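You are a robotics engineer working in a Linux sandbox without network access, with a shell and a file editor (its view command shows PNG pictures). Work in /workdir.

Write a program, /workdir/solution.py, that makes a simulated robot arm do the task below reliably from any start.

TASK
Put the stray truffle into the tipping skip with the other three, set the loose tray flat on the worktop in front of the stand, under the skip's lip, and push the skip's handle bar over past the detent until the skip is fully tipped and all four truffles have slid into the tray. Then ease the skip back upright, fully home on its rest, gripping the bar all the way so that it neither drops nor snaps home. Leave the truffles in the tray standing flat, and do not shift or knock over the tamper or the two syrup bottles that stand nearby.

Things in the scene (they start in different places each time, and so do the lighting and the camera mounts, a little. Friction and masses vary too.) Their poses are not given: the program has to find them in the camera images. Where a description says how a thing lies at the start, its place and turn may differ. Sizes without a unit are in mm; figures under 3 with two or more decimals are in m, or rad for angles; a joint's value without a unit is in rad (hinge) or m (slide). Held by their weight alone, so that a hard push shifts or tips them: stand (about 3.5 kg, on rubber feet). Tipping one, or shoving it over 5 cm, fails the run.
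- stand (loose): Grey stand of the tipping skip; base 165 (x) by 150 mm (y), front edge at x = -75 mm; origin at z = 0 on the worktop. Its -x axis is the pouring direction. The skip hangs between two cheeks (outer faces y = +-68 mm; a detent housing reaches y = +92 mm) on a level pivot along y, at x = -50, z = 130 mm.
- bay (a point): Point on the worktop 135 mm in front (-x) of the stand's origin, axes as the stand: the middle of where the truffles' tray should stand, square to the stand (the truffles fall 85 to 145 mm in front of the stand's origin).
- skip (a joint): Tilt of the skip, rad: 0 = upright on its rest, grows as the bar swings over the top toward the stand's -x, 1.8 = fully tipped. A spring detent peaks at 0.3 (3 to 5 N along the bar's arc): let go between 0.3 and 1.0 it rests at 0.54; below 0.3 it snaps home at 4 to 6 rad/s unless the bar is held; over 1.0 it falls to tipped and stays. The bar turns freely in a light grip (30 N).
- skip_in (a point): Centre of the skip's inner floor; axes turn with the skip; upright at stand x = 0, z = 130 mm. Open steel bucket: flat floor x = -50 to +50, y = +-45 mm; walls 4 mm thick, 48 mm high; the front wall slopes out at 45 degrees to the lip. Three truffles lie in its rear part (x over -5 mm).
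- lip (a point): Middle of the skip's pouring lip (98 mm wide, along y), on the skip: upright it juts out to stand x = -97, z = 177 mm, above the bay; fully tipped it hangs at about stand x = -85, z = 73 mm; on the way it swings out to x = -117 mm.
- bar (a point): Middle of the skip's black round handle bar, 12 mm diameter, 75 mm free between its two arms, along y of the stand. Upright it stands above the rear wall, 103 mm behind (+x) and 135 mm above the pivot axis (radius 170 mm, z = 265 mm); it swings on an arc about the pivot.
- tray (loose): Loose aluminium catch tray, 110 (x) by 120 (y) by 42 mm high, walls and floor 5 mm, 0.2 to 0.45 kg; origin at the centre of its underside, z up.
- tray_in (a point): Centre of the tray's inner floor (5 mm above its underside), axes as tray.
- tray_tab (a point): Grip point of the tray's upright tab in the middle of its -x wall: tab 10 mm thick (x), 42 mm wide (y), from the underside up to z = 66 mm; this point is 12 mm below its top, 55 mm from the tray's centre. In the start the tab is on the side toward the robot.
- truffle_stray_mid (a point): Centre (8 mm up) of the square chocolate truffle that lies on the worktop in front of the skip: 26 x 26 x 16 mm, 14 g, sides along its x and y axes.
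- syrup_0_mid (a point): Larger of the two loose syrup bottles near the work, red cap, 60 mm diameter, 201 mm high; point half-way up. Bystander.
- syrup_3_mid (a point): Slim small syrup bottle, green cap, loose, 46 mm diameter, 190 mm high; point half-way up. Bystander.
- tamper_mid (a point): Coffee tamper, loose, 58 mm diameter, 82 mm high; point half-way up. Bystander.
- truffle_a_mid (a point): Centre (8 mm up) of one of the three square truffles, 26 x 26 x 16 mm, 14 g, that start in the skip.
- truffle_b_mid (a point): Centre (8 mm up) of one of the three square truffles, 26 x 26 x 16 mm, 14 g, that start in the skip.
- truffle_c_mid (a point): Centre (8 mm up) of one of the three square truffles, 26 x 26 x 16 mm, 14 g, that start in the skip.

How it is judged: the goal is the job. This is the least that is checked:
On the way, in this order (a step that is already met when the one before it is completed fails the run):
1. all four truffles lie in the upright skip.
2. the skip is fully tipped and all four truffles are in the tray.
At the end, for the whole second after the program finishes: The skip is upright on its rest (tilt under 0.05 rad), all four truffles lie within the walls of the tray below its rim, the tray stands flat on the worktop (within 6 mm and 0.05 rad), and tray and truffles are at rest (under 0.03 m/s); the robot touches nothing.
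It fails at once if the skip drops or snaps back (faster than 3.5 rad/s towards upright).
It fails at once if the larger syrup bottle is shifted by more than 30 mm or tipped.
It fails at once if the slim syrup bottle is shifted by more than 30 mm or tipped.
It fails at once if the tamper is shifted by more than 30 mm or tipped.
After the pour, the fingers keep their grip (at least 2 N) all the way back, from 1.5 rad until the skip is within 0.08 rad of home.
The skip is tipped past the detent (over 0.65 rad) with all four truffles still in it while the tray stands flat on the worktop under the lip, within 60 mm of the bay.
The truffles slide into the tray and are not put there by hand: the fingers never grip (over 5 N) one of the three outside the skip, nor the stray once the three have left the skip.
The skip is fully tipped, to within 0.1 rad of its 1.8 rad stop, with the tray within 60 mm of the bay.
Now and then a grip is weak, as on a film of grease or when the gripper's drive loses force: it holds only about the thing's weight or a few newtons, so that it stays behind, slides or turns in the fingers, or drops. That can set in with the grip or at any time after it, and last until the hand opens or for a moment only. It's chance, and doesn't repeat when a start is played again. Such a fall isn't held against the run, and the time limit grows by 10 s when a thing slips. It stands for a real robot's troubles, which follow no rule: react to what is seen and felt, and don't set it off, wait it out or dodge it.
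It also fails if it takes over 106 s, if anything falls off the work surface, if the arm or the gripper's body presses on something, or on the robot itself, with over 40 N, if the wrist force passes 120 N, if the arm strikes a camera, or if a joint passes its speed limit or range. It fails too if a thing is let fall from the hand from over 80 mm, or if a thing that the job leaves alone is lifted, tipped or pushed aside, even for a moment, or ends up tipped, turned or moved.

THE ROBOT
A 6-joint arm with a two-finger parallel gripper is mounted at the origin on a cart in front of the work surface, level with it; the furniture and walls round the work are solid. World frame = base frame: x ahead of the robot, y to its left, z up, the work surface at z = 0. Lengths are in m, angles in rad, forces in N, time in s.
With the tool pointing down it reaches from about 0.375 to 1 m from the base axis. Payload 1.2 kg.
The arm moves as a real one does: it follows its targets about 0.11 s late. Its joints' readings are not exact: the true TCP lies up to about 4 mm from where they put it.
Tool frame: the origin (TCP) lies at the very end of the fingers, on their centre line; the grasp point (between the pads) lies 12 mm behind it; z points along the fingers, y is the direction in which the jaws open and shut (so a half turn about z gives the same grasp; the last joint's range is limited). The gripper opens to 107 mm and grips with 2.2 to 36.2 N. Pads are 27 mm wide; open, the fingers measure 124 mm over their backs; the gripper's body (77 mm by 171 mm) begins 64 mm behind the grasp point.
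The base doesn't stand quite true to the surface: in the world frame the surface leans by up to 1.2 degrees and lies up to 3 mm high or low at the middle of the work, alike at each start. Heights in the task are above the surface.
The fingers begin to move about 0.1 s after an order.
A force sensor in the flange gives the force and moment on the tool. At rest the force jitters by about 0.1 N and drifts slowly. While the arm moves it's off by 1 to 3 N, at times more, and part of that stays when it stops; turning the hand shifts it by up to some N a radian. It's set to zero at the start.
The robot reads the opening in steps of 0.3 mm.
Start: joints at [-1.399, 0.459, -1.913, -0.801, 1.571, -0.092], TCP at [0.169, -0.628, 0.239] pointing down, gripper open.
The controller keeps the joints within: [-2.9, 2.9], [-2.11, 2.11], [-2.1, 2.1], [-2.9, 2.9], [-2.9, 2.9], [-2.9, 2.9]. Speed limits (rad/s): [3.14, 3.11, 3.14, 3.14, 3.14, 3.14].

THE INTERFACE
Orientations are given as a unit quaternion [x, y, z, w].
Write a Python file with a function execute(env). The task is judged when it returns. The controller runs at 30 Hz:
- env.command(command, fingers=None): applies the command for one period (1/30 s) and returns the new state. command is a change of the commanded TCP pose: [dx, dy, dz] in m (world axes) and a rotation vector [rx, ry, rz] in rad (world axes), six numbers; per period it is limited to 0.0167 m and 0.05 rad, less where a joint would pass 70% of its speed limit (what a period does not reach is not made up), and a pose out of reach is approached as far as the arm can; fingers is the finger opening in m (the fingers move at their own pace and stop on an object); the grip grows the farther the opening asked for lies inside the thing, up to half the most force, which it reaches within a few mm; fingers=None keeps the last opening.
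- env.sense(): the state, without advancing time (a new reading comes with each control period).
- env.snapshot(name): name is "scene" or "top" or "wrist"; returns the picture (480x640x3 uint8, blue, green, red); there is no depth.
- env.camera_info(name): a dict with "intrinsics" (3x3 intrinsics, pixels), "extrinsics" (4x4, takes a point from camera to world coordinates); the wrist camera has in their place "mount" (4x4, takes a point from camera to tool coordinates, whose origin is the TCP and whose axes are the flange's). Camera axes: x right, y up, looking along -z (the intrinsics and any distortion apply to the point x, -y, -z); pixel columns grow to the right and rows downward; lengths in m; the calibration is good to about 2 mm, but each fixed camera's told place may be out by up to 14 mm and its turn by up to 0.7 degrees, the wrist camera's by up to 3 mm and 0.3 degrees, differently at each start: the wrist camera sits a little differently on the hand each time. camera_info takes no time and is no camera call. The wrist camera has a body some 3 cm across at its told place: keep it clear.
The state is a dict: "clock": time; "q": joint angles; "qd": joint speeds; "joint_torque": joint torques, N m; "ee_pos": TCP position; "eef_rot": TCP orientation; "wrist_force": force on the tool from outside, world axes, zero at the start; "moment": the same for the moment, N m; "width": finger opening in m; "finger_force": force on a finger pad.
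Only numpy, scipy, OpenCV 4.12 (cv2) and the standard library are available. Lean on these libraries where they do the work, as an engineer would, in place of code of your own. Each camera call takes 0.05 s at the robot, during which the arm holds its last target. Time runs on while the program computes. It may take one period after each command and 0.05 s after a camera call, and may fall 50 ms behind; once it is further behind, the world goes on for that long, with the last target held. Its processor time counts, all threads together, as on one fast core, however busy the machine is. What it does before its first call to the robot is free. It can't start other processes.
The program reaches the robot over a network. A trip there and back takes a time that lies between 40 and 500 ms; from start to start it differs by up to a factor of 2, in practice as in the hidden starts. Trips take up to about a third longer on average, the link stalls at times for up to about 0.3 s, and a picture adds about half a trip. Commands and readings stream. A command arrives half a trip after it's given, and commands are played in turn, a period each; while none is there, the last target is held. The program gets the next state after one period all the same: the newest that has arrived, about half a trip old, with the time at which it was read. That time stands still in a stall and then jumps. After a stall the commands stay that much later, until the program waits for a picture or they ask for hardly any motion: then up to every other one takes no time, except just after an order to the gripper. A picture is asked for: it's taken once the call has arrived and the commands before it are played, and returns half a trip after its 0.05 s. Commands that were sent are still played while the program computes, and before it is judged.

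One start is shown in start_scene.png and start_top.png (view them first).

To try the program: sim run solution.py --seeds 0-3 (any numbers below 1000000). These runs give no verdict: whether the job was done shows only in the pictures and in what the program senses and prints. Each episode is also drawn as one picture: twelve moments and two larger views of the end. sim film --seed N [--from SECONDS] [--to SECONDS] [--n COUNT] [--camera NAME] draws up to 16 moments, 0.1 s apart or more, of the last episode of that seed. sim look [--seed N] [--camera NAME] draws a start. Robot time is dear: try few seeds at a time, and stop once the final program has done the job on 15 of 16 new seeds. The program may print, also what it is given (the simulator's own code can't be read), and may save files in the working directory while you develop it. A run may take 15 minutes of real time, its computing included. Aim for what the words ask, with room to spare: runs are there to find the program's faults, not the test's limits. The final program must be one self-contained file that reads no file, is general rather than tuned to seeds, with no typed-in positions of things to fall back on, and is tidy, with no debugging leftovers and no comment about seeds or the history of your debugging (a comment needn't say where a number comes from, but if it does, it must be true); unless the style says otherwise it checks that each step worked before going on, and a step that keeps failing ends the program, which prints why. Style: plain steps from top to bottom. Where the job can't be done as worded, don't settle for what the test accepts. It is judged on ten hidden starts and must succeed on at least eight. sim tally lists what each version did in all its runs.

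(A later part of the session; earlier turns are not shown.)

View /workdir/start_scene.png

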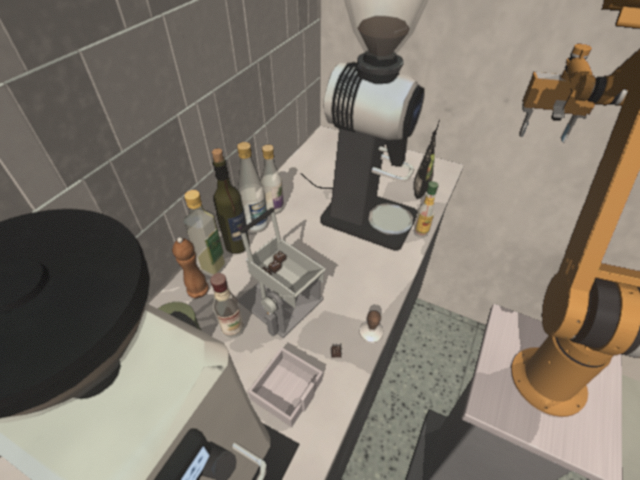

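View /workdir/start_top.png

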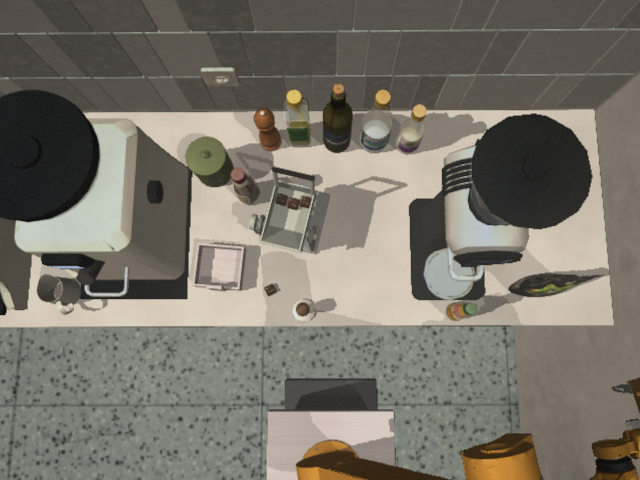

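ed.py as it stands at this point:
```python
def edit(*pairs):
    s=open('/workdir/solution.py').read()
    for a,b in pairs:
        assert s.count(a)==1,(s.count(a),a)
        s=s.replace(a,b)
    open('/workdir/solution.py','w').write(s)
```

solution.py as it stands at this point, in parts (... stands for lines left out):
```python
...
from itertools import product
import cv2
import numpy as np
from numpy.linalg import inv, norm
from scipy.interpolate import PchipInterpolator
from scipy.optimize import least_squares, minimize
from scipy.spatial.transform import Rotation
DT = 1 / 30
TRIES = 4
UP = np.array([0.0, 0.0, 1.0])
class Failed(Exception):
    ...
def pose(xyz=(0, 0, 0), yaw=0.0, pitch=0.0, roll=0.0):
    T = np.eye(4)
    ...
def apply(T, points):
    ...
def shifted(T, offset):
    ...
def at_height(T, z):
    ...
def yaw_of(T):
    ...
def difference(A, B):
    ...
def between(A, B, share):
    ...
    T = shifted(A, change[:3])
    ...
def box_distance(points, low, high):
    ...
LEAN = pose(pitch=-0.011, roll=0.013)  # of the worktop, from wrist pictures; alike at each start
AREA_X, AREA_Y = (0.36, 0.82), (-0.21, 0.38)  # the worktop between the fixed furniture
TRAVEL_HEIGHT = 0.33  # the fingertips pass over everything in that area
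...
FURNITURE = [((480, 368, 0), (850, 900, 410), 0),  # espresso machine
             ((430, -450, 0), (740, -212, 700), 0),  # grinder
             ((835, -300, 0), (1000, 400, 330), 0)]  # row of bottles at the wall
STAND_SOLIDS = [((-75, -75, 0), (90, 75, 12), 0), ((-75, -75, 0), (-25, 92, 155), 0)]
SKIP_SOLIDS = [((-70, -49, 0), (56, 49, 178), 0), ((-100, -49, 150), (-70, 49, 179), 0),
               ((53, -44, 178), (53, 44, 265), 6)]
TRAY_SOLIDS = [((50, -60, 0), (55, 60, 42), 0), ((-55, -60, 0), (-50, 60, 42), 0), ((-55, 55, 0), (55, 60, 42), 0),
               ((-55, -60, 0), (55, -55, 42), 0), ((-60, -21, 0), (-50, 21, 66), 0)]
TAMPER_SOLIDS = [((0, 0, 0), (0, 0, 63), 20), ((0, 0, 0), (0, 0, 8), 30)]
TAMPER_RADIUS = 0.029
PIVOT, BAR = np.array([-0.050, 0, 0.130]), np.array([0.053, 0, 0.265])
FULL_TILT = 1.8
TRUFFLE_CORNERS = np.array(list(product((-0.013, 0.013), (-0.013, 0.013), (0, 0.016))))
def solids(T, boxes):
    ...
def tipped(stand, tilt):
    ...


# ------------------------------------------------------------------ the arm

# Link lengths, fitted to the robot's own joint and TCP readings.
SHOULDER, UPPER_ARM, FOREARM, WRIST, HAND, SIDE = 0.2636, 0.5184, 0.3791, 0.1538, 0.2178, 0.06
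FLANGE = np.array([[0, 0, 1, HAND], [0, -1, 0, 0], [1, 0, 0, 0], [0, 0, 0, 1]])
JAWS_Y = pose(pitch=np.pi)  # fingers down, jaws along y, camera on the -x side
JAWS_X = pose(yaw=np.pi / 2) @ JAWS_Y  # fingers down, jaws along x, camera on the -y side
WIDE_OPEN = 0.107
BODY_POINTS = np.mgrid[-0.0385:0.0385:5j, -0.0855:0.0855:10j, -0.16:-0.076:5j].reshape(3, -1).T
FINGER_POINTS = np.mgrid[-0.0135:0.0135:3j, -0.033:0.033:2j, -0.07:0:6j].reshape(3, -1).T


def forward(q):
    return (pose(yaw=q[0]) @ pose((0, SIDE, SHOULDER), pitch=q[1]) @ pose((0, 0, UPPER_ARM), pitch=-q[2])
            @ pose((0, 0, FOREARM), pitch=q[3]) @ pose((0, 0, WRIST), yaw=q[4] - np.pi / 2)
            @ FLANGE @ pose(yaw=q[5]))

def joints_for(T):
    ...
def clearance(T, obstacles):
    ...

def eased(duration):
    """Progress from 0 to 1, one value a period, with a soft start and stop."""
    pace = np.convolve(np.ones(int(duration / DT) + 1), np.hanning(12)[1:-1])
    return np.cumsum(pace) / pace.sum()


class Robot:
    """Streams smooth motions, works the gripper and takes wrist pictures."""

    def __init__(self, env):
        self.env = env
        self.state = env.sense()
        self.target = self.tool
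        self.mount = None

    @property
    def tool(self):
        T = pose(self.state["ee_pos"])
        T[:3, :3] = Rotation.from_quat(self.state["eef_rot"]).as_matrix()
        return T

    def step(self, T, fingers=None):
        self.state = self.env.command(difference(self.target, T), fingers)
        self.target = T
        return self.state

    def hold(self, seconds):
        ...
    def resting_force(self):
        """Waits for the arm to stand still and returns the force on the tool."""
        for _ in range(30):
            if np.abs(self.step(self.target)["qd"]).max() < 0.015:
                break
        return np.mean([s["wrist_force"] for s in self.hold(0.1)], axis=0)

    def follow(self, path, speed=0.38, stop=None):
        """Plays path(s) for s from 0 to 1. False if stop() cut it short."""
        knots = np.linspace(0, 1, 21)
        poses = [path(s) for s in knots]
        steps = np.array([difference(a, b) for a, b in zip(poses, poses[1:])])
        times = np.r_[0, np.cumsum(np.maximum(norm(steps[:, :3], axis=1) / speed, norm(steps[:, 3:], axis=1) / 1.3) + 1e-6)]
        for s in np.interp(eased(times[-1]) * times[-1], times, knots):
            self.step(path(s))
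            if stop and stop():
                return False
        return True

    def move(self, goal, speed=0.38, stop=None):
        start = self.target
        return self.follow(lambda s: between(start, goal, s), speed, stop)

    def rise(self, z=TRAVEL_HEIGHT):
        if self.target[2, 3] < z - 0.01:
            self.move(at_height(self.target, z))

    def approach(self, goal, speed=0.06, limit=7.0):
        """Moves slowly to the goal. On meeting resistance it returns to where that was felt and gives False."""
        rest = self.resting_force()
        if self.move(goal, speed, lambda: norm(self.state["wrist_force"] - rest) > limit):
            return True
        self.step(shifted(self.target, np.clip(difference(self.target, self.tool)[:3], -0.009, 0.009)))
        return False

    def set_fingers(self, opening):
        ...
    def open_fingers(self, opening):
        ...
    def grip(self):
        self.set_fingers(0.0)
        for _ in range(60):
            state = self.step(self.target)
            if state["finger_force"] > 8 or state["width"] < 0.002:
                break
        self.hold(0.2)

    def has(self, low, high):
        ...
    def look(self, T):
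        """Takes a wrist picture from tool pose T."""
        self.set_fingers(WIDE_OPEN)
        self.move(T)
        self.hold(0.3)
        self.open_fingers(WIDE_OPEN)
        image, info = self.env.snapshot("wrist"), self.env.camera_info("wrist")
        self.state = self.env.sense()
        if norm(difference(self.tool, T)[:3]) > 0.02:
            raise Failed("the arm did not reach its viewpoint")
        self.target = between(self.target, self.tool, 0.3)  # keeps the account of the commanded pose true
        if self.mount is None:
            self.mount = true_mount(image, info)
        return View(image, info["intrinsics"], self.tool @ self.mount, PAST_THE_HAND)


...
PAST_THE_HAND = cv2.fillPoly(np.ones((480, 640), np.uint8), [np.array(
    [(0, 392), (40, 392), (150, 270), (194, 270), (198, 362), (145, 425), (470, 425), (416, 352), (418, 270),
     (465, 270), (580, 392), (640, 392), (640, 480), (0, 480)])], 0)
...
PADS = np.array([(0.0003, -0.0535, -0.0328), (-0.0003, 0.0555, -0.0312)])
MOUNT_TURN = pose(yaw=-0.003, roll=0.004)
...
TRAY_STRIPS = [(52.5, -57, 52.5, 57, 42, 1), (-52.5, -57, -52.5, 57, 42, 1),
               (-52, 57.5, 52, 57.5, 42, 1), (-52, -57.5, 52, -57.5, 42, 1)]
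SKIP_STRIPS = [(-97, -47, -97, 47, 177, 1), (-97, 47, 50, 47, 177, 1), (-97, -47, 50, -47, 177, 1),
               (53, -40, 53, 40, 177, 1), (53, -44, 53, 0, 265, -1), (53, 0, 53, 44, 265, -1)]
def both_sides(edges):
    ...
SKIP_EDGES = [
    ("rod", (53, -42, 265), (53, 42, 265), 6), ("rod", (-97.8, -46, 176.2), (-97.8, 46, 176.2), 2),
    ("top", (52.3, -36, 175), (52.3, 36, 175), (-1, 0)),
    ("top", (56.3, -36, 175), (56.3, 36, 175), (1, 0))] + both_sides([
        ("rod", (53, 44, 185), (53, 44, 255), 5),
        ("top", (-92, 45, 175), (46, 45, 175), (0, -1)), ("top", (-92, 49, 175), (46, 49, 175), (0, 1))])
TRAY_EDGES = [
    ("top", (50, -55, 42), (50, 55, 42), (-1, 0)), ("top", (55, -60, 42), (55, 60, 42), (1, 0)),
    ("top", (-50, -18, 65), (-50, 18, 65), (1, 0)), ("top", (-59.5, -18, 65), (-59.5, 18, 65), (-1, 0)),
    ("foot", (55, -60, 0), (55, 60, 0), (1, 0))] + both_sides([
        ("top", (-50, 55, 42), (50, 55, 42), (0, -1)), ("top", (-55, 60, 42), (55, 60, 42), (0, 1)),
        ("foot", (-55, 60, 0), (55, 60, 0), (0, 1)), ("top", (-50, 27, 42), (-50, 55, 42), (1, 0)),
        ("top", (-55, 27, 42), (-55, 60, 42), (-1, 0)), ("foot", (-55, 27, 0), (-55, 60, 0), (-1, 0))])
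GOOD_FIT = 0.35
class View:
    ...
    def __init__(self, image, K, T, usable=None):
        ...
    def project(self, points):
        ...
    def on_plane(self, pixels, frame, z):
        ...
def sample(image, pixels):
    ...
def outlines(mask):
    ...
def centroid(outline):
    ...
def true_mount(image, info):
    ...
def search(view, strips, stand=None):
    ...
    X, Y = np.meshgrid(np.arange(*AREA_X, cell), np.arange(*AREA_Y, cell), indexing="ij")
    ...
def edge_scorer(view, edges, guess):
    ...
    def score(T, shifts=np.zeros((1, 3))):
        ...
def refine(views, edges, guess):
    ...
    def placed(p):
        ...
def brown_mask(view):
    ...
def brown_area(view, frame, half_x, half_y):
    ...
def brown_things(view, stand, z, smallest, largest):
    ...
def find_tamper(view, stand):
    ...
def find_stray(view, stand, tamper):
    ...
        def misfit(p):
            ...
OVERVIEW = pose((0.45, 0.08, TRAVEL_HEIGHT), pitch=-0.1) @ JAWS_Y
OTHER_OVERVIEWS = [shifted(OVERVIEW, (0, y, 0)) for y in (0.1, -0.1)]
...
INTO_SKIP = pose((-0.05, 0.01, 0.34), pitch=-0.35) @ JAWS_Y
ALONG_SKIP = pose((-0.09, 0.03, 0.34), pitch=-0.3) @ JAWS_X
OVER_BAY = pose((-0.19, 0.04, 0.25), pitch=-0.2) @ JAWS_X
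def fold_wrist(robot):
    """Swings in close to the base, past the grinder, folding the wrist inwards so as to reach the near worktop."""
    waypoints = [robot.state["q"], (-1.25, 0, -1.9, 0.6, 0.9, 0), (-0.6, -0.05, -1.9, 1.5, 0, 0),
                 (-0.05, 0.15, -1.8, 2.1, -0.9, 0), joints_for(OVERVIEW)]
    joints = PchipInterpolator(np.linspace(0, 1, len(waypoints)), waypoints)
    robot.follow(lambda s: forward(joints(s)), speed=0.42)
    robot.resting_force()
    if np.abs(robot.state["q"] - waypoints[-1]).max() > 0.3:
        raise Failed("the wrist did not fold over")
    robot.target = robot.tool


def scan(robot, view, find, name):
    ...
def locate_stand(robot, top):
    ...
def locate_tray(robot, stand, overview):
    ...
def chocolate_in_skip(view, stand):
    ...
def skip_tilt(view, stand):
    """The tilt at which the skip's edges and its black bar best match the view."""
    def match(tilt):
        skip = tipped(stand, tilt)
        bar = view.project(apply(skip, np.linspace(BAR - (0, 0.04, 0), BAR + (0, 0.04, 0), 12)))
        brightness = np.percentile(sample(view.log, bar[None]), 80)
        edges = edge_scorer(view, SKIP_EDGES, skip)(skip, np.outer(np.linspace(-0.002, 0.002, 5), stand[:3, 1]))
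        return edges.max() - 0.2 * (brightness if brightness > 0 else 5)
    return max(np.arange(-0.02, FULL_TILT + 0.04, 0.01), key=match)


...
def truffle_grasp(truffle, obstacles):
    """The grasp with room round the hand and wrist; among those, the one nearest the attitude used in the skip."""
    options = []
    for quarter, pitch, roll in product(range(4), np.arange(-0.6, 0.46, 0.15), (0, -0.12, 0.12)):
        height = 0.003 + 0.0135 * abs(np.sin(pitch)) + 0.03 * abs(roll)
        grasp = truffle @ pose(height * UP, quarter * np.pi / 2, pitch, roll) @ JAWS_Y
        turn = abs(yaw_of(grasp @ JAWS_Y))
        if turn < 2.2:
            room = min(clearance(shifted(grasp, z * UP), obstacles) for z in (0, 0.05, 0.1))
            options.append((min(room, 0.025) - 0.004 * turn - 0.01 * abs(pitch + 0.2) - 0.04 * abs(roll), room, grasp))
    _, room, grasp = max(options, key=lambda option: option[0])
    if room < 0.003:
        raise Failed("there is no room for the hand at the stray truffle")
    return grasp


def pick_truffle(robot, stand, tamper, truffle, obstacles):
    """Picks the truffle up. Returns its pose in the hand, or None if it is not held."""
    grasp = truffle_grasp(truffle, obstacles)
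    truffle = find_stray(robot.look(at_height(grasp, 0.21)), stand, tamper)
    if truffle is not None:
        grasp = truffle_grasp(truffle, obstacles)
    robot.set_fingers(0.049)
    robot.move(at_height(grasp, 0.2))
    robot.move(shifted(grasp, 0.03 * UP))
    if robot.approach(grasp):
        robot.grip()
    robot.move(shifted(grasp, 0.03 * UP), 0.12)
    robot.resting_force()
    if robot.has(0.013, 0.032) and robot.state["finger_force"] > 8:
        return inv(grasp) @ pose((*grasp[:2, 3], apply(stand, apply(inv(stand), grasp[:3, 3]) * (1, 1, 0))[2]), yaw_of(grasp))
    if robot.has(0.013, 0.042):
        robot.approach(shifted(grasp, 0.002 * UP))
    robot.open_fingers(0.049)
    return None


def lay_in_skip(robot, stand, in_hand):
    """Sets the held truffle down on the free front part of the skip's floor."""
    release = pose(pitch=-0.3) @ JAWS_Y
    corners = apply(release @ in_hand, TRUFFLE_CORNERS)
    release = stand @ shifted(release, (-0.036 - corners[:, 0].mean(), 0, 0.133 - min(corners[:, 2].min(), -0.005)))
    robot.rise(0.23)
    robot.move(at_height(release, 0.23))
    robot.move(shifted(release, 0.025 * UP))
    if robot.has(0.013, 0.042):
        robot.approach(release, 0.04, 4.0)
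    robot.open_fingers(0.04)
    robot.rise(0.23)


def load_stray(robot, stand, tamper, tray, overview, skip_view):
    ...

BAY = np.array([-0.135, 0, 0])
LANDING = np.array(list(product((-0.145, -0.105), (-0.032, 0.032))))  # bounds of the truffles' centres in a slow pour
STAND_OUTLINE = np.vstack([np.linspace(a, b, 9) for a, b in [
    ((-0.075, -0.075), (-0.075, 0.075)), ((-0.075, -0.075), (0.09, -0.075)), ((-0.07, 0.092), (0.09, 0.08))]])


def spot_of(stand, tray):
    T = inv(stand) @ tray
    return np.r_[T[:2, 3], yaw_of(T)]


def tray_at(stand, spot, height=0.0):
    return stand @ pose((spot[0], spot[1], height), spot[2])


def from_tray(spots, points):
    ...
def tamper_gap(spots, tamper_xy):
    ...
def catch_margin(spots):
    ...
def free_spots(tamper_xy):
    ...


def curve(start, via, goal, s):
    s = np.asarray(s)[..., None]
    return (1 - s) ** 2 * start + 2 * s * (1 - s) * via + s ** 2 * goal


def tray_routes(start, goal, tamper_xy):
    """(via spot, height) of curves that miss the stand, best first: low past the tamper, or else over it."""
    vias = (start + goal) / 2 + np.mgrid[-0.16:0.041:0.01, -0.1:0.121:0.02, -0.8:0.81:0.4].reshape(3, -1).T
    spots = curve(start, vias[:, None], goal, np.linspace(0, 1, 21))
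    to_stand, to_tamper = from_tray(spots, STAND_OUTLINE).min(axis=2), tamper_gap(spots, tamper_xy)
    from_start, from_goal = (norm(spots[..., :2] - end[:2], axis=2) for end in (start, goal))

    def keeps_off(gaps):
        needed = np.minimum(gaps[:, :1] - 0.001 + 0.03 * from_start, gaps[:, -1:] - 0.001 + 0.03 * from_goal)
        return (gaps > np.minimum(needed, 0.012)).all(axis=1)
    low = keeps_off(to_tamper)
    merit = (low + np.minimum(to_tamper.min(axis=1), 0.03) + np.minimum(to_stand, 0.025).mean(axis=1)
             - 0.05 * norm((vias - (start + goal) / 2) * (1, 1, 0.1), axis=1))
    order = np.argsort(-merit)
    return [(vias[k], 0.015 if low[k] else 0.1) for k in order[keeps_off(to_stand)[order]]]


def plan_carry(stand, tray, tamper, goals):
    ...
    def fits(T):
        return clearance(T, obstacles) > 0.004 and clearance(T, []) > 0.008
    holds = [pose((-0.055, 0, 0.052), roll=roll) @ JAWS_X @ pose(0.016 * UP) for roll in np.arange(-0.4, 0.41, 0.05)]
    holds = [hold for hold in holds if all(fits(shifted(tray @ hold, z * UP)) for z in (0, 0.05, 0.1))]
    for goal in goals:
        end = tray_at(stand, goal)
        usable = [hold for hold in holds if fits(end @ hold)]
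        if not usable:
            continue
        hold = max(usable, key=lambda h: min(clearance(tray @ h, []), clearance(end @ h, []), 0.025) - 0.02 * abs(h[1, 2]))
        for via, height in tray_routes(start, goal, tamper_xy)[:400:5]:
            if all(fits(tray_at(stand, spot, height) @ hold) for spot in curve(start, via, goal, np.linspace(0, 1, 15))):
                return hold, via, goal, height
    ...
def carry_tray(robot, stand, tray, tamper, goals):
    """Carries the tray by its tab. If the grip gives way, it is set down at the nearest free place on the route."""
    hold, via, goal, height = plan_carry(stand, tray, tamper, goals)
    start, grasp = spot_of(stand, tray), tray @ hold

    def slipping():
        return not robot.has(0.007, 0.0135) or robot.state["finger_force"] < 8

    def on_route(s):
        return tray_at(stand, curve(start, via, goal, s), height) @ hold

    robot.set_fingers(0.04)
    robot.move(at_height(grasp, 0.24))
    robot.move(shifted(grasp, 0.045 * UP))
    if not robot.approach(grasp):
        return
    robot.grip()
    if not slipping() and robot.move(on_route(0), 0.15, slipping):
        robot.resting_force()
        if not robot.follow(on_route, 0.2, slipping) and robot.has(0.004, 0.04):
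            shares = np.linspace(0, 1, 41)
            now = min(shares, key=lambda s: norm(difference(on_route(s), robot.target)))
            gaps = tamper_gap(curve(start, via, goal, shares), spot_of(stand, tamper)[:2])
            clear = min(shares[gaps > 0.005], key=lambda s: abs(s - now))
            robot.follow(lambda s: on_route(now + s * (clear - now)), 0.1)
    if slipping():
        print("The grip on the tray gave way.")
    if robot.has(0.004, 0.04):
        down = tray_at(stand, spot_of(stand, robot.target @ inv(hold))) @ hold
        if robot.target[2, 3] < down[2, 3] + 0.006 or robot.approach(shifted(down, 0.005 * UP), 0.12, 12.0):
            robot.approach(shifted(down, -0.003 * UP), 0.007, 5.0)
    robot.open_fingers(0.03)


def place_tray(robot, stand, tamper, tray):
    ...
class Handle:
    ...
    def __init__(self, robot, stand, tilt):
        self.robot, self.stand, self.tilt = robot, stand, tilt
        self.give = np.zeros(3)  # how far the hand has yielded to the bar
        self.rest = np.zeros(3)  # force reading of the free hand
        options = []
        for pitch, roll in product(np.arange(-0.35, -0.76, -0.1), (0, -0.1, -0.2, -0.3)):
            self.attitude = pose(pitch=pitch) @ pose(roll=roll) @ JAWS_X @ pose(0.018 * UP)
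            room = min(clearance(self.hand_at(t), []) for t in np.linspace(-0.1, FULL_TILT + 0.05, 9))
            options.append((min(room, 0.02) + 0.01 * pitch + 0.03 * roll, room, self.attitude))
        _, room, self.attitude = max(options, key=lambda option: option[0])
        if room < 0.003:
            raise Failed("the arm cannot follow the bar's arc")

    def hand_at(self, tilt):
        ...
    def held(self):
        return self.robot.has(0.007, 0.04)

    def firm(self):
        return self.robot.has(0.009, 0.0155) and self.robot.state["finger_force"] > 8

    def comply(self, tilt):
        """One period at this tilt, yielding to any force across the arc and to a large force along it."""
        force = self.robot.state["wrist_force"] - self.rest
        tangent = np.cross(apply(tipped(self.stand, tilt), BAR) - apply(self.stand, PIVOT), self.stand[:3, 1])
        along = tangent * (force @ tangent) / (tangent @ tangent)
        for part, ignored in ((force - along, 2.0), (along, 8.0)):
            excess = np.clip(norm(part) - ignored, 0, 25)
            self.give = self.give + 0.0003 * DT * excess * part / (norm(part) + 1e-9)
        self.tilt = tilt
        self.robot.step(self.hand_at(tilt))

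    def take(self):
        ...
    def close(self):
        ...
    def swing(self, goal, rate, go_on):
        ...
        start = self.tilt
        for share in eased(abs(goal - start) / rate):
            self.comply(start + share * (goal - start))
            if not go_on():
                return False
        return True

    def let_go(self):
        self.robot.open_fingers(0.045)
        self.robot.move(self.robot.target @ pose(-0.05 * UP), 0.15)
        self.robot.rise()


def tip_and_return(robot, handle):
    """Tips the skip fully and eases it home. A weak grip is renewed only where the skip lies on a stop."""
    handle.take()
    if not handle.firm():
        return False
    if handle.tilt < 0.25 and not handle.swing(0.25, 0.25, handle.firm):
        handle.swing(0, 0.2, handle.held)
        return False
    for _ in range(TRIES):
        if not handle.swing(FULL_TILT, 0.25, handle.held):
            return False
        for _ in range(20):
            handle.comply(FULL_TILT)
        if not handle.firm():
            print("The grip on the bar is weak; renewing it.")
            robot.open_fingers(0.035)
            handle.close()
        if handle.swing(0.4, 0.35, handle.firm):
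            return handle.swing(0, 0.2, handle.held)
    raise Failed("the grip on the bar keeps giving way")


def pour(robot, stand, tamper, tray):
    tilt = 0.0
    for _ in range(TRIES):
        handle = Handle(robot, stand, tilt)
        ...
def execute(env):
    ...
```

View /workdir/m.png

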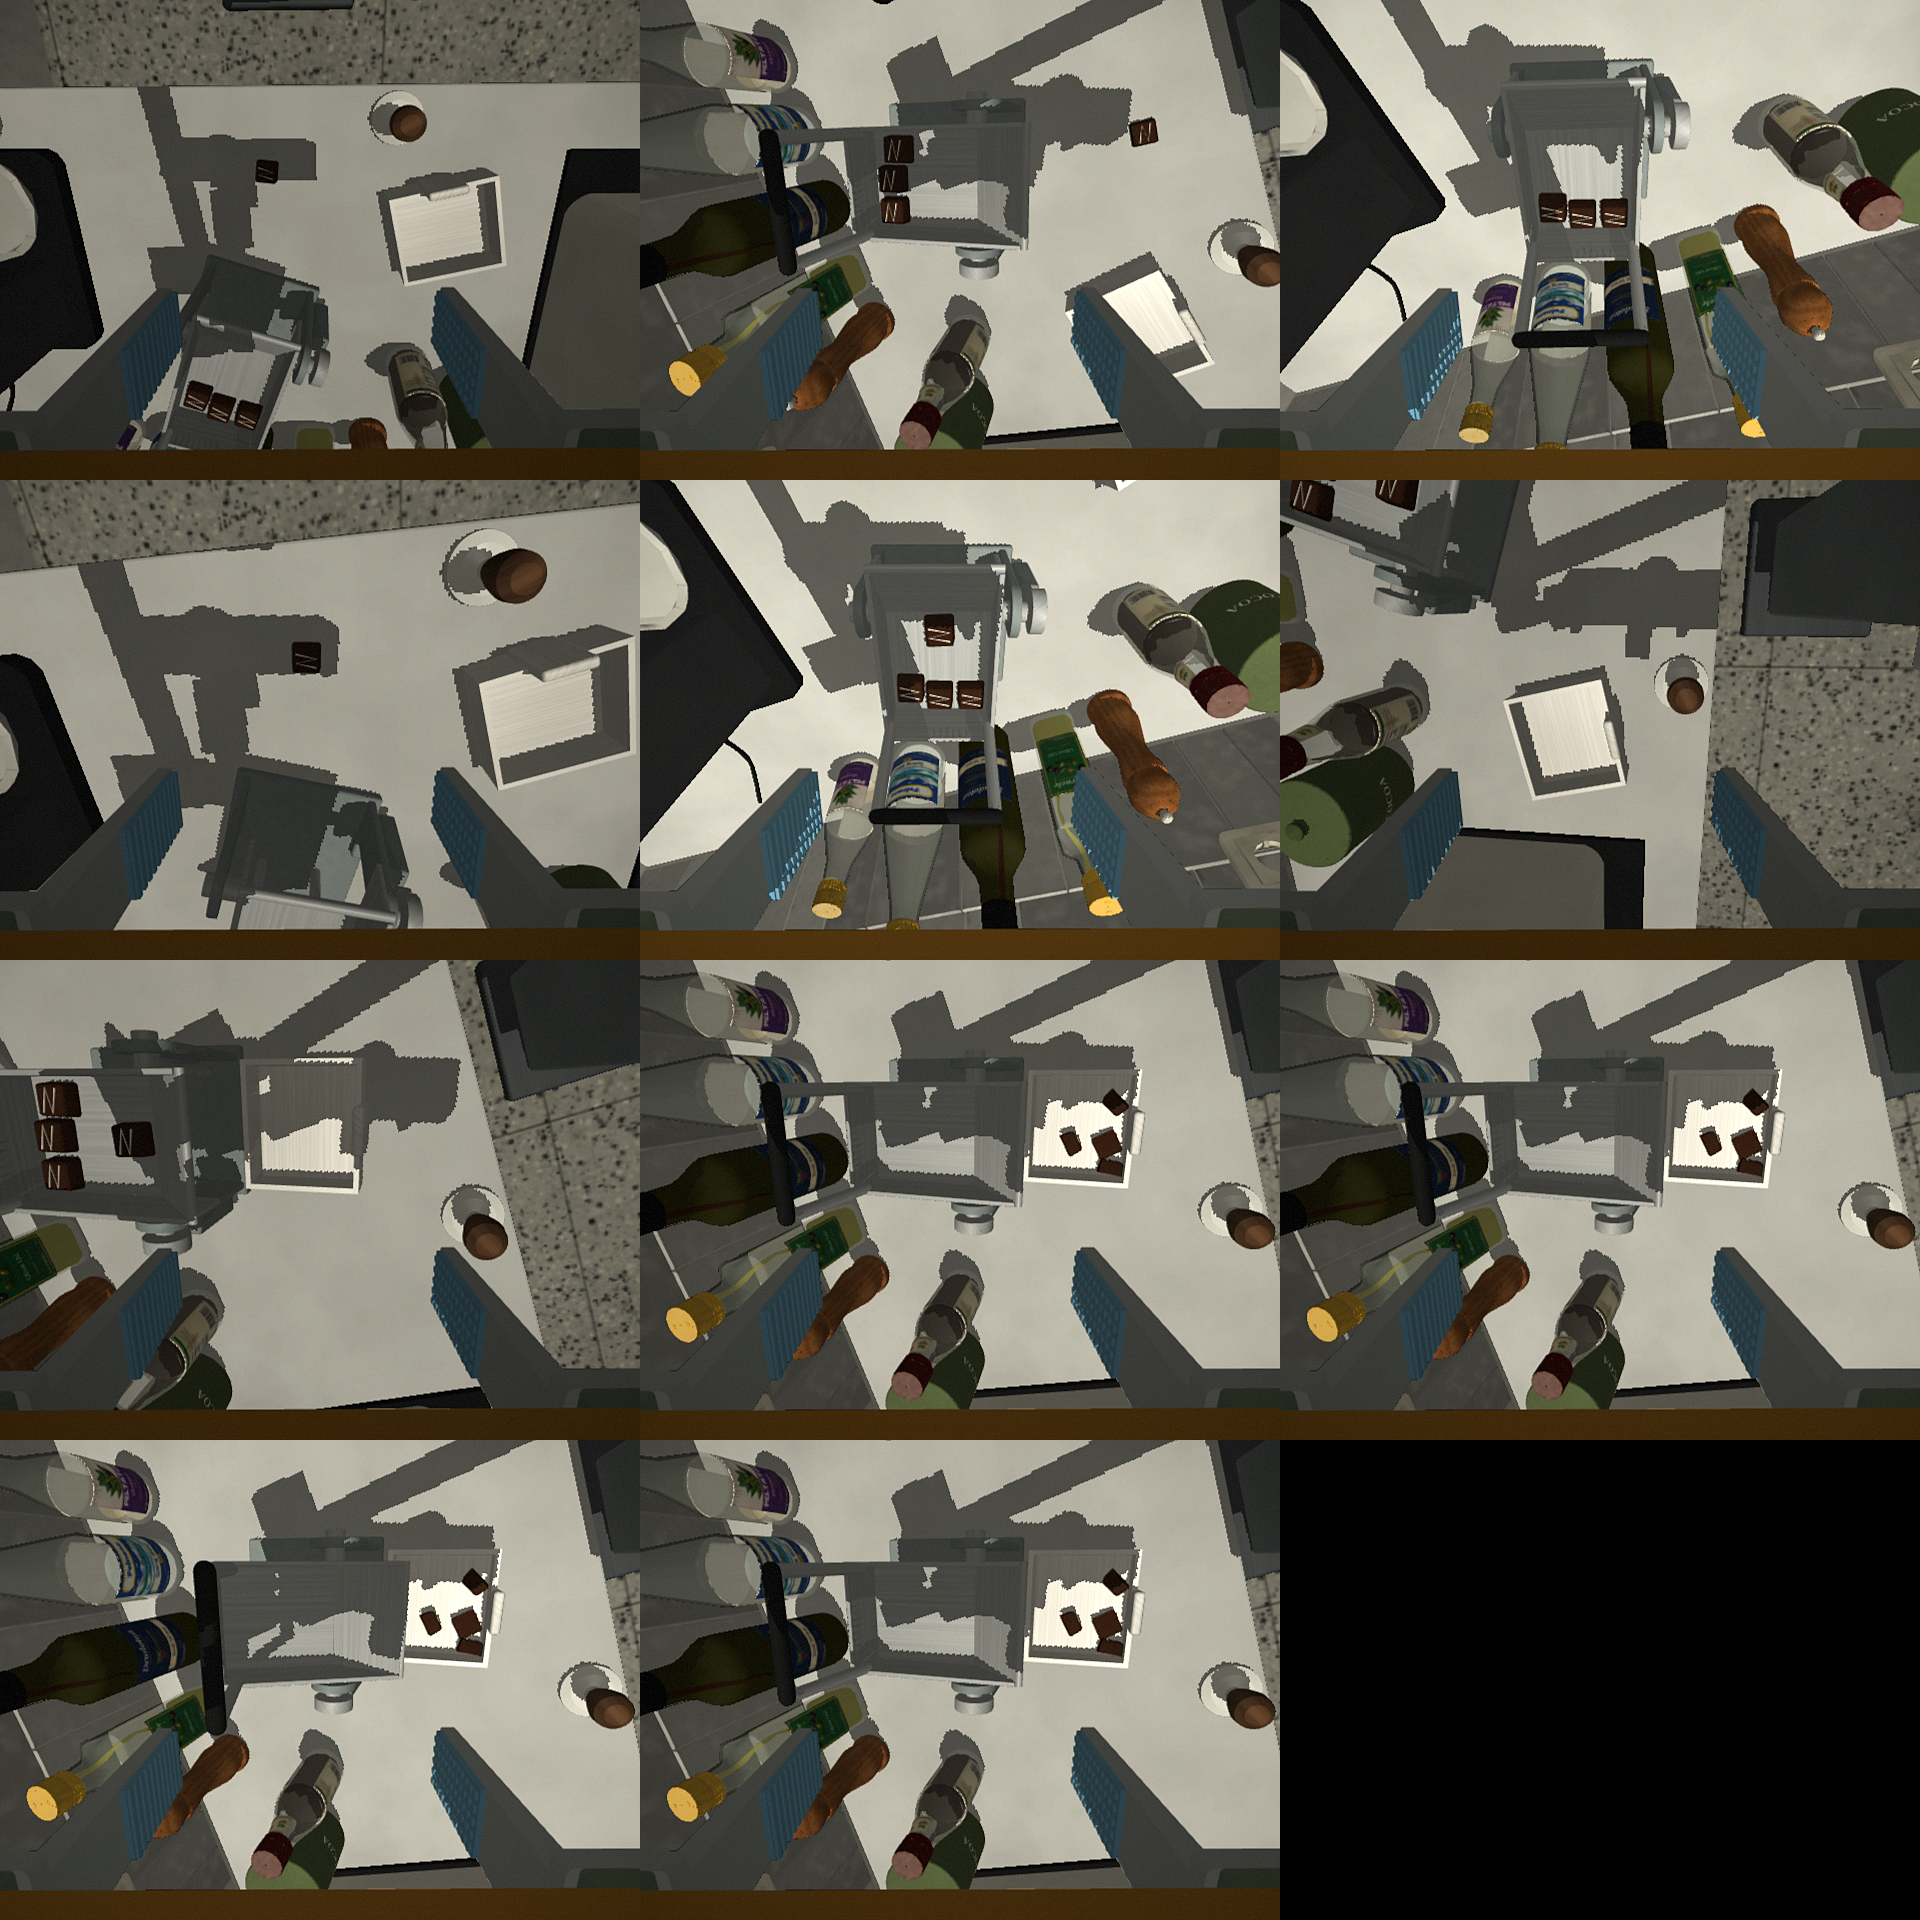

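```bash
cd /workdir; cat > cal.py <<'E'
# linearised calibration: per-view sightings of small things and of edge-fitted anchor points
from solution import *
import pickle,glob,os
np.set_printoptions(precision=1,suppress=True,linewidth=200)
E=[]
for f in sorted(glob.glob('d/[vw]_*'),key=os.path.getmtime):
    V=pickle.load(open(f,'rb'));K=V[2][2];MT=inv(V[2][4])@V[2][3];k=len(E)
    M=true_mount(V[2][1],dict(mount=MT,intrinsics=K));W=[View(x[1],K,x[4]@M,PAST_THE_HAND) for x in V[2:]]
    si,ti=([3,4],[0,1,2,5]) if k==0 else ([1,2],[0] if k==4 else [0,3])
    S=refine([W[i] for i in si],SKIP_EDGES,search(W[si[0]],SKIP_STRIPS))[0]
    T=max((refine([W[i] for i in ti],TRAY_EDGES,search(W[j],TRAY_STRIPS,S)) for j in ti[:2]),key=lambda f:f[1])[0]
    P=find_tamper(W[0],S);obs=[]
    for i in si:
        Q=refine([W[i]],SKIP_EDGES,S)[0]
        for p in [(-97,45,176),(-97,-45,176),(53,40,265),(53,-40,265)]: obs.append((i,0,np.divide(p,1000),W[i].project(apply(Q,np.divide(p,1000)))))
    for i in ti:
        Q=refine([W[i]],TRAY_EDGES,T)[0]
        for p in product((-.05,.05),(-.055,.055),(.042,)): obs.append((i,1,p,W[i].project(apply(Q,p))))
    R=find_stray(W[0],S,P)
    for i in range(len(W)):
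        Q=find_stray(W[i],S,P)
        if Q is not None and norm((Q-R)[:3,3])<.01:
            u=W[i].project(apply(Q,.008*UP))
            if 30<u[1]<260: obs+=[(i,2,.008*UP,u)]*2
    E.append((K,M,[x[4] for x in V[2:]],[S,T,R],obs))
pickle.dump(E,open('d/cal.pkl','wb'))
E
python3 cal.py; cat > cal2.py <<'E'
from solution import *
import pickle
np.set_printoptions(precision=1,suppress=True,linewidth=200)
E=pickle.load(open('d/cal.pkl','rb'));Q=[[joints_for(t) for t in e[2]] for e in E]
for js in (1e-3,3):
  sig=np.r_[[2.5]*3,[6]*3,[10]*2,10,[js]*6,5,20,np.tile([2]*3+[30,30,30,.7]*3,len(E))]
  def f(p):
    g=p/1000;R=[]
    for k,(K,M,tools,O,obs) in enumerate(E):
        q=g[17+15*k:];piv=pose(PADS.mean(0))@pose()
        Rm=M.copy();Rm[:3,3]=PADS.mean(0);M2=shifted(Rm@pose((0,0,0),*(g[3:6]+q[:3]))@inv(Rm)@M,g[:3])
        C=[forward(x+g[9:15])@M2 for x in Q[k]];PP=[]
        for e,o in enumerate(O):
            d=q[3+4*e:];x,y=o[:2,3]+d[:2];PP.append(pose((x,y,.005+g[8]-(g[6]-.011)*(x-.65)+(g[7]+.013)*(y-.04)+d[3]),0,g[6]-.011,g[7]+.013)@pose(yaw=yaw_of(o)+d[2]))
        for i,e,pt,u in obs:
            c=(apply(PP[e],pt)-C[i][:3,3])@(C[i][:3,:3]*(1,-1,-1));x=c[:2]/c[2];R.append((x*(1+g[15]+g[16]*x@x)*K[0,0]+K[:2,2]-u)/.6)
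    return np.r_[np.ravel(R),p/sig]
  r=least_squares(f,np.zeros(len(sig)),x_scale=sig,loss='soft_l1',max_nfev=25);p=r.x
  print(r.cost,np.median(abs(r.fun[:-len(p)]))*.6,'pad shift',p[:3],'turn ypr',p[3:6],'lean',p[6:8]+(-11,13),'z',p[8]+5,'joints',p[9:15],'f k',p[15:17])
print([e[3][0][2,3]*1000 for e in E])
E
python3 cal2.py
```

```text
60.7242829083294 0.23055642137550336 pad shift [-1.2  0.1  4.1] turn ypr [-9.6  4.9 -2.1] lean [-24.2  20.2] z 8.00671623191526 joints [ 0.  0. -0.  0.  0.  0.] f k [-21.   -3.4]
41.96780484490724 0.15360239865506745 pad shift [ 0.7 -0.1  4.5] turn ypr [-6.1  2.1 -7.3] lean [-11.1  16.2] z 4.550069238173816 joints [ 0.9 -0.6 -1.1 11.1  0.6  1.3] f k [-7.4 -7.2]
[np.float64(7.3041408311717575), np.float64(8.777826041436246), np.float64(5.789419299090717), np.float64(8.475125117461342), np.float64(5.618637186287734), np.float64(7.172055487651882)]
```

```bash
cd /workdir; cat solution.py > p3.py; cat >> p3.py <<'E'
def execute(env):
    np.set_printoptions(precision=1,suppress=True,linewidth=200)
    r=Robot(env);info=env.camera_info("top");top=View(env.snapshot("top"), info["intrinsics"], np.asarray(info["extrinsics"]))
    fold_wrist(r);r.look(OVERVIEW);S,_=locate_stand(r,top);print(S[:3,3]*1000)
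    r.set_fingers(0.001)
    def touch(name,p,d,A=JAWS_X,z=.24):
        T=S@pose(p)@A;r.move(at_height(T,z));r.move(T);r.hold(.3);f0=r.resting_force();L=[]
        def stop():
            L.append((apply(inv(S),r.state['ee_pos'])@np.abs(d)*1000,-(r.state['wrist_force']-f0)@S[:3,:3]@d));return L[-1][1]>2.5
        r.move(S@pose(np.add(p,np.multiply(d,.02)))@A,.007,stop);print(name,np.array(L[-7::2]).tolist().__repr__()[:0],np.array(L[-7::2]).ravel())
        r.move(T);r.move(at_height(T,z))
    touch('floor 0',(-.17,-.03,.007),(0,0,-1))
    touch('base x -84',(-.093,0,.004),(1,0,0),pose(pitch=-.6)@JAWS_Y) if 0 else 0
    touch('skipfloor 130',(-.034,0,.137),(0,0,-1),pose(pitch=-.001)@JAWS_Y)
    touch('wall y +31.5',(-.034,.023,.165),(0,1,0),pose(pitch=-.2)@JAWS_X)
    touch('wall y -31.5',(-.034,-.023,.165),(0,-1,0),pose(pitch=-.2)@JAWS_X)
    r.rise()
    touch('bar 271.4',(.051,0,.279),(0,0,-1),pose(pitch=-.35)@JAWS_Y,.33)
E
sim run p3.py --seeds 41
```

```text
seed 41: stopped at 14.31 s: the arm or the gripper's body pressed on something with over 40 N (gripper body/arm wrist3 on skip_c2) (14.31 s, 1.05 s of it while the program computed)
  peaks (forces smoothed over 0.04 s; joint_speed as a share of its limit): {'wrist_N': 37.76, 'joint_speed': 0.46}
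  printed:
    [638.7  78.8   9.1]
seed 41 drawn, picture: /workdir/pics/film_9_41.png
1 run
```

```bash
cd /workdir; python3 - <<'E'
s=open('p3.py').read()
s=s.replace("(-.17,-.03,.007),(0,0,-1))","(-.18,-.04,.009),(0,0,-1),pose(pitch=-.2)@JAWS_Y)").replace("'floor 0'","'floor 2.7'")
s=s.replace("'skipfloor 130',(-.034,0,.137),(0,0,-1),pose(pitch=-.001)","'skipfloor 132.7',(-.034,0,.139),(0,0,-1),pose(pitch=-.2)")
s=s.replace("'wall y +31.5',(-.034,.023,.165),(0,1,0),pose(pitch=-.2)@JAWS_X","'wall y +',(-.034,.027,.165),(0,1,0),pose(pitch=-.2)@JAWS_Y").replace("'wall y -31.5',(-.034,-.023,.165),(0,-1,0),pose(pitch=-.2)@JAWS_X","'wall y -',(-.034,-.027,.165),(0,-1,0),pose(pitch=-.2)@JAWS_Y")
open('p3.py','w').write(s)
import solution as m
from solution import *
m.FINGER_POINTS=m.FINGER_POINTS[:1]
S=pose((.639,.079,.009),.237)
for p,a in(((-.18,-.04,0),-.2),((-.034,0,.13),-.2),((-.034,.04,.165),-.2),((-.034,-.04,.165),-.2),((.051,0,.27),-.35)): print(clearance(S@pose(p,pitch=a)@JAWS_Y,solids(S,STAND_SOLIDS+SKIP_SOLIDS)))
E
sim run p3.py --seeds 41
```

```text
0.07015011568570202
0.01783629068032455
0.05283629068032453
0.05283629068032453
0.0705531669011375
seed 41: ran (37.03 s, 1.03 s of it while the program computed)
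  peaks (forces smoothed over 0.04 s; joint_speed as a share of its limit): {'wrist_N': 12.06, 'joint_speed': 0.46}
  printed:
    [638.7  78.8   9.1]
    floor 2.7  [-2.6  0.2 -3.1  0.1 -3.5  0.4 -3.9  5. ]
    skipfloor 132.7  [127.6   0.2 127.1   0.2 126.7   0.3 126.4   3.4]
    wall y +  [34.4  0.4 34.9  0.2 35.2  1.  35.3  2.8]
    wall y -  [-36.    0.1 -36.5   0.4 -36.8   1.  -36.9   2.6]
    bar 271.4  [264.6  -0.8 264.2  -1.1 263.7   1.3 263.7   2.6]
seed 41 drawn, picture: /workdir/pics/film_10_41.png
1 run
```

```bash
cd /workdir; sed -i 's/for js in (1e-3,3):/for js,fk in ((1e-3,1e-3),(1e-3,1),(4,1e-3),(4,1)):/; s/\[js\]\*6,5,20,/[js]*6,5*fk,20*fk,/' cal2.py
python3 - <<'E'
s=open('/workdir/cal2.py').read()
s=s.replace("    return np.r_[np.ravel(R),p/sig]","""    for qq,zz in TOUCH:
        x,y,z=forward(qq+g[9:15])[:3,3];R+=[np.ones(2)*(z-zz-(.005+g[8]-(g[6]-.011)*(x-.65)+(g[7]+.013)*(y-.04)))/.0008]
    return np.r_[np.ravel(R),p/sig]""").replace("for js,fk","S=pose((.6387,.0788,.0091))@pose(pitch=-.011,roll=.013)@pose(yaw=.237)\nTOUCH=[(joints_for(S@pose(p,pitch=a)@JAWS_Y),z) for p,a,z in (((-.18,-.04,-.0036),-.2,.0027),((-.034,0,.1266),-.2,.1327),((.051,0,.264),-.35,.2707))]\nfor js,fk")
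s=s.replace("'f k',p[15:17])","'f k',p[15:17],'touch res',r.fun[-len(p)-6:-len(p):2]*.8)")
open('/workdir/cal2.py','w').write(s)
E
python3 cal2.py
```

```text
95.80046263960878 0.2517677414861339 pad shift [ 0.2 -0.2 -0.7] turn ypr [-7.   1.7  0.1] lean [-22.5  18.2] z 4.783093841603935 joints [ 0.  0. -0.  0.  0.  0.] f k [-0. -0.] touch res [-0.1 -1.8 -3.4]
79.1240782959787 0.2498577843786336 pad shift [-1.3  0.2  7.3] turn ypr [-8.1  5.1 -2.7] lean [-23.4  22. ] z 4.993688272750994 joints [ 0.  0. -0.  0.  0.  0.] f k [-23.3  -6.5] touch res [-0.  -2.  -3.8]
44.73922311374075 0.15479737555787665 pad shift [ 1.5 -0.4  2.6] turn ypr [-4.9  0.2 -7.7] lean [-8.3 13.6] z 3.635698281223131 joints [ 1.5 -0.5 -1.4 13.2  1.   1.8] f k [-0. -0.] touch res [-0.   0.3 -0.6]
41.93234050624902 0.1426590042320015 pad shift [ 0.9 -0.2  5.1] turn ypr [-5.3  1.4 -8.1] lean [-9.5 15.7] z 4.508727926827148 joints [ 1.5 -1.9 -1.1 13.   1.   2.1] f k [-6.2 -8.9] touch res [ 0.   0.3 -0.6]
[np.float64(7.3041408311717575), np.float64(8.777826041436246), np.float64(5.789419299090717), np.float64(8.475125117461342), np.float64(5.618637186287734), np.float64(7.172055487651882)]
```

```bash
cd /workdir; sed -i 's/for js,fk in .*:$/for js,fk in ((8,1e-3),):/; s/\[js\]\*6,/[1e-3]*3,js,[1e-3]*2,/' cal2.py; python3 cal2.py
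python3 - <<'E'
from ed import edit
edit(
("JAWS_Y = pose(pitch=np.pi)","JOINT_ERROR = np.array([0, 0, 0, 0.0135, 0, 0])  # true minus read angles, fitted to pictures and touches\nJAWS_Y = pose(pitch=np.pi)"),
('''class Robot:
''','''def paced(path, speed):
    """Poses of path(s), s from 0 to 1, one a period."""
    knots = np.linspace(0, 1, 21)
    poses = [path(s) for s in knots]
    steps = np.array([difference(a, b) for a, b in zip(poses, poses[1:])])
    durations = np.maximum(norm(steps[:, :3], axis=1) / speed, norm(steps[:, 3:], axis=1) / TURN_RATE)
    times = np.r_[0, np.cumsum(durations + 1e-6)]
    return map(path, np.interp(eased(times[-1]) * times[-1], times, knots))


class Robot:
'''),
("WIDE_OPEN = 0.107\n","WIDE_OPEN = 0.107\nSPEED, TURN_RATE = 0.38, 1.3\nFIRM_GRIP = 8.0  # N on a pad\n"),
('''        self.target = self.tool
        self.mount = None

    @property
    def tool(self):
        T = pose(self.state["ee_pos"])
        T[:3, :3] = Rotation.from_quat(self.state["eef_rot"]).as_matrix()
        return T

    def step(self, T, fingers=None):
        self.state = self.env.command(difference(self.target, T), fingers)
        self.target = T
        return self.state
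''','''        self.sent = forward(self.state["q"])  # the commanded pose, as the controller has it
        self.target = self.tool  # where the tool is truly meant to be
        self.mount = None

    @property
    def tool(self):
        return forward(self.state["q"] + JOINT_ERROR)

    def send(self, T, fingers=None):
        self.state = self.env.command(difference(self.sent, T), fingers)
        self.sent = T
        return self.state

    def step(self, T, fingers=None):
        self.target = T
        return self.send(forward(joints_for(T) - JOINT_ERROR), fingers)
'''),
('''speed=0.38, stop=None):
        """Plays path(s) for s from 0 to 1. False if stop() cut it short."""
        knots = np.linspace(0, 1, 21)
        poses = [path(s) for s in knots]
        steps = np.array([difference(a, b) for a, b in zip(poses, poses[1:])])
        times = np.r_[0, np.cumsum(np.maximum(norm(steps[:, :3], axis=1) / speed, norm(steps[:, 3:], axis=1) / 1.3) + 1e-6)]
        for s in np.interp(eased(times[-1]) * times[-1], times, knots):
            self.step(path(s))
''','''speed=SPEED, stop=None):
        """Plays path(s) for s from 0 to 1. False if stop() cut it short."""
        for T in paced(path, speed):
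            self.step(T)
'''),
("goal, speed=0.38,","goal, speed=SPEED,"),
('''        self.step(shifted(self.target, np.clip(difference(self.target, self.tool)[:3], -0.009, 0.009)))
''','''        felt = self.tool
        for _ in range(4):
            self.step(shifted(self.target, np.clip(difference(self.target, felt)[:3], -0.009, 0.009)))
'''),
('state["finger_force"] > 8 or','state["finger_force"] > FIRM_GRIP or'),
('robot.state["finger_force"] > 8:','robot.state["finger_force"] > FIRM_GRIP:'),
('robot.state["finger_force"] < 8','robot.state["finger_force"] < FIRM_GRIP'),
('robot.state["finger_force"] > 8\n','robot.state["finger_force"] > FIRM_GRIP\n'),
("self.target = between(self.target, self.tool, 0.3)",'self.sent = between(self.sent, forward(self.state["q"]), 0.3)'),
('''    robot.follow(lambda s: forward(joints(s)), speed=0.42)
    robot.resting_force()
    if np.abs(robot.state["q"] - waypoints[-1]).max() > 0.3:
        raise Failed("the wrist did not fold over")
    robot.target = robot.tool
''','''    for T in paced(lambda s: forward(joints(s)), 0.42):
        robot.send(T)
    robot.step(OVERVIEW)
    robot.resting_force()
    if np.abs(robot.state["q"] - waypoints[-1]).max() > 0.3:
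        raise Failed("the wrist did not fold over")
    robot.sent, robot.target = forward(robot.state["q"]), robot.tool  # the controller strays a little at the singularity
'''),
("joints_for(OVERVIEW)]","joints_for(OVERVIEW) - JOINT_ERROR]"),
('''"""The tilt at which the skip's edges and its black bar best match the view."""''','''"""Of the tilts at which the skip can rest, the one where its edges and its black bar best match the view."""'''),
("np.arange(-0.02, FULL_TILT + 0.04, 0.01), key=match)","np.r_[-0.02:0.021:0.01, 0.46:0.62:0.01, FULL_TILT - 0.03:FULL_TILT + 0.031:0.01], key=match)"),
("height = 0.003 + 0.0135","height = 0.0025 + 0.0135"),
('''    truffle = find_stray(robot.look(at_height(grasp, 0.21)), stand, tamper)
    if truffle is not None:
        grasp = truffle_grasp(truffle, obstacles)
''','''    from_above = find_stray(robot.look(at_height(grasp, 0.21)), stand, tamper)
    if from_above is not None and norm((from_above - truffle)[:3, 3]) < 0.01:
        truffle, grasp = from_above, truffle_grasp(from_above, obstacles)
'''),
("inv(grasp) @ pose((*grasp[:2, 3], apply(stand, apply(inv(stand), grasp[:3, 3]) * (1, 1, 0))[2]), yaw_of(grasp))","inv(grasp) @ truffle"),
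("0.133 - min","0.132 - min"),
('''def tray_routes(start, goal, tamper_xy):
    """(via spot, height) of curves that miss the stand, best first: low past the tamper, or else over it."""''','''def carried(stand, spot, low):
    """Pose of the carried tray: just off the worktop, or above the tamper and yet below the skip's sloping front."""
    height = 0.015 if low else np.clip(0.115 + from_tray(spot, LIP_OUTLINE).min(), 0.098, 0.118)
    return tray_at(stand, spot, height)


def tray_routes(stand, start, goal, tamper_xy):
    """(via spot, low) of curves that miss the stand, best first: low past the tamper, or else high over it."""'''),
("    return [(vias[k], 0.015 if low[k] else 0.1) for k in order[keeps_off(to_stand)[order]]]","    over_worktop = apply(stand, spots * (1, 1, 0))[..., 0].min(axis=1) > AREA_X[0] + 0.05\n    return [(vias[k], low[k]) for k in order[(keeps_off(to_stand) & over_worktop)[order]]]"),
("\n\n\ndef spot_of","\nLIP_OUTLINE = np.linspace((-0.1, -0.05), (-0.1, 0.05), 6)\n\n\ndef spot_of"),
('''for via, height in tray_routes(start, goal, tamper_xy)[:400:5]:
            if all(fits(tray_at(stand, spot, height) @ hold)''','''for via, low in tray_routes(stand, start, goal, tamper_xy)[:400:5]:
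            if all(fits(carried(stand, spot, low) @ hold)'''),
("return hold, via, goal, height","return hold, via, goal, low"),
('''    hold, via, goal, height = plan_carry(stand, tray, tamper, goals)
    start, grasp = spot_of(stand, tray), tray @ hold
''','''    hold, via, goal, low = plan_carry(stand, tray, tamper, goals)
    start = spot_of(stand, tray)
    grasp = tray_at(stand, start) @ hold
'''),
("tray_at(stand, curve(start, via, goal, s), height) @ hold","carried(stand, curve(start, via, goal, s), low) @ hold"),
('''down[2, 3] + 0.006 or robot.approach(shifted(down, 0.005 * UP), 0.12, 12.0):
            robot.approach(shifted(down, -0.003 * UP), 0.007, 5.0)''','''down[2, 3] + 0.02 or robot.approach(shifted(down, 0.012 * UP), 0.1):
            robot.approach(shifted(down, -0.0015 * UP), 0.02)'''),
("JAWS_X @ pose(0.018 * UP)","JAWS_X @ pose(0.019 * UP)"),
("self.robot.has(0.007, 0.04)","self.robot.has(0.004, WIDE_OPEN)"),
('''        """One period at this tilt, yielding to any force across the arc and to a large force along it."""
        force = self.robot.state["wrist_force"] - self.rest
        tangent = np.cross(apply(tipped(self.stand, tilt), BAR) - apply(self.stand, PIVOT), self.stand[:3, 1])
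        along = tangent * (force @ tangent) / (tangent @ tangent)
''','''        """One period at this tilt, yielding to force across the arc and to a large force along it.

        Returns the force along the arc, positive towards tipped."""
        force = self.robot.state["wrist_force"] - self.rest
        radius = apply(tipped(self.stand, tilt), BAR) - apply(self.stand, PIVOT)
        tangent = np.cross(radius, self.stand[:3, 1]) / norm(radius)
        along = tangent * (force @ tangent)
'''),
("        self.robot.step(self.hand_at(tilt))\n","        self.robot.step(self.hand_at(tilt))\n        return force @ tangent\n"),
('''    def let_go(self):''','''    def seat(self, direction):
        """Creeps on until the skip's stop is felt, by 0.07 rad at most, and takes the load off again."""
        felt = []
        for tilt in self.tilt + direction * np.linspace(0, 0.07, 60):
            felt.append(-direction * self.comply(tilt))
            if len(felt) > 10 and np.mean(felt[-3:]) > 4:
                self.comply(tilt - direction * 0.012)
                break

    def let_go(self):'''),
('''    if handle.tilt < 0.25 and not handle.swing(0.25, 0.25, handle.firm):''','''    if handle.tilt < 0.3 and not handle.swing(0.45, 0.25, handle.firm):'''),
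('''handle.swing(FULL_TILT, 0.25, handle.held):
            return False
        for _ in range(20):
            handle.comply(FULL_TILT)
''','''handle.swing(FULL_TILT - 0.02, 0.25, handle.held):
            return False
        handle.seat(+1)
'''),
('''            return handle.swing(0, 0.2, handle.held)
    raise Failed("the grip on the bar keeps giving way")''','''            break
    else:
        raise Failed("the grip on the bar keeps giving way")
    if not handle.swing(0.025, 0.2, handle.held):
        return False
    handle.seat(-1)
    return handle.held()'''),
)
E
```

```text
43.66631529359549 0.14954215302924467 pad shift [ 1.6 -0.2  2.7] turn ypr [-6.   1.2 -8.1] lean [-7.9 14. ] z 3.7784171183252697 joints [ 0.   0.  -0.  14.9  0.   0. ] f k [-0. -0.] touch res [-0.2  0.3 -0.6]
[np.float64(7.3041408311717575), np.float64(8.777826041436246), np.float64(5.789419299090717), np.float64(8.475125117461342), np.float64(5.618637186287734), np.float64(7.172055487651882)]
```

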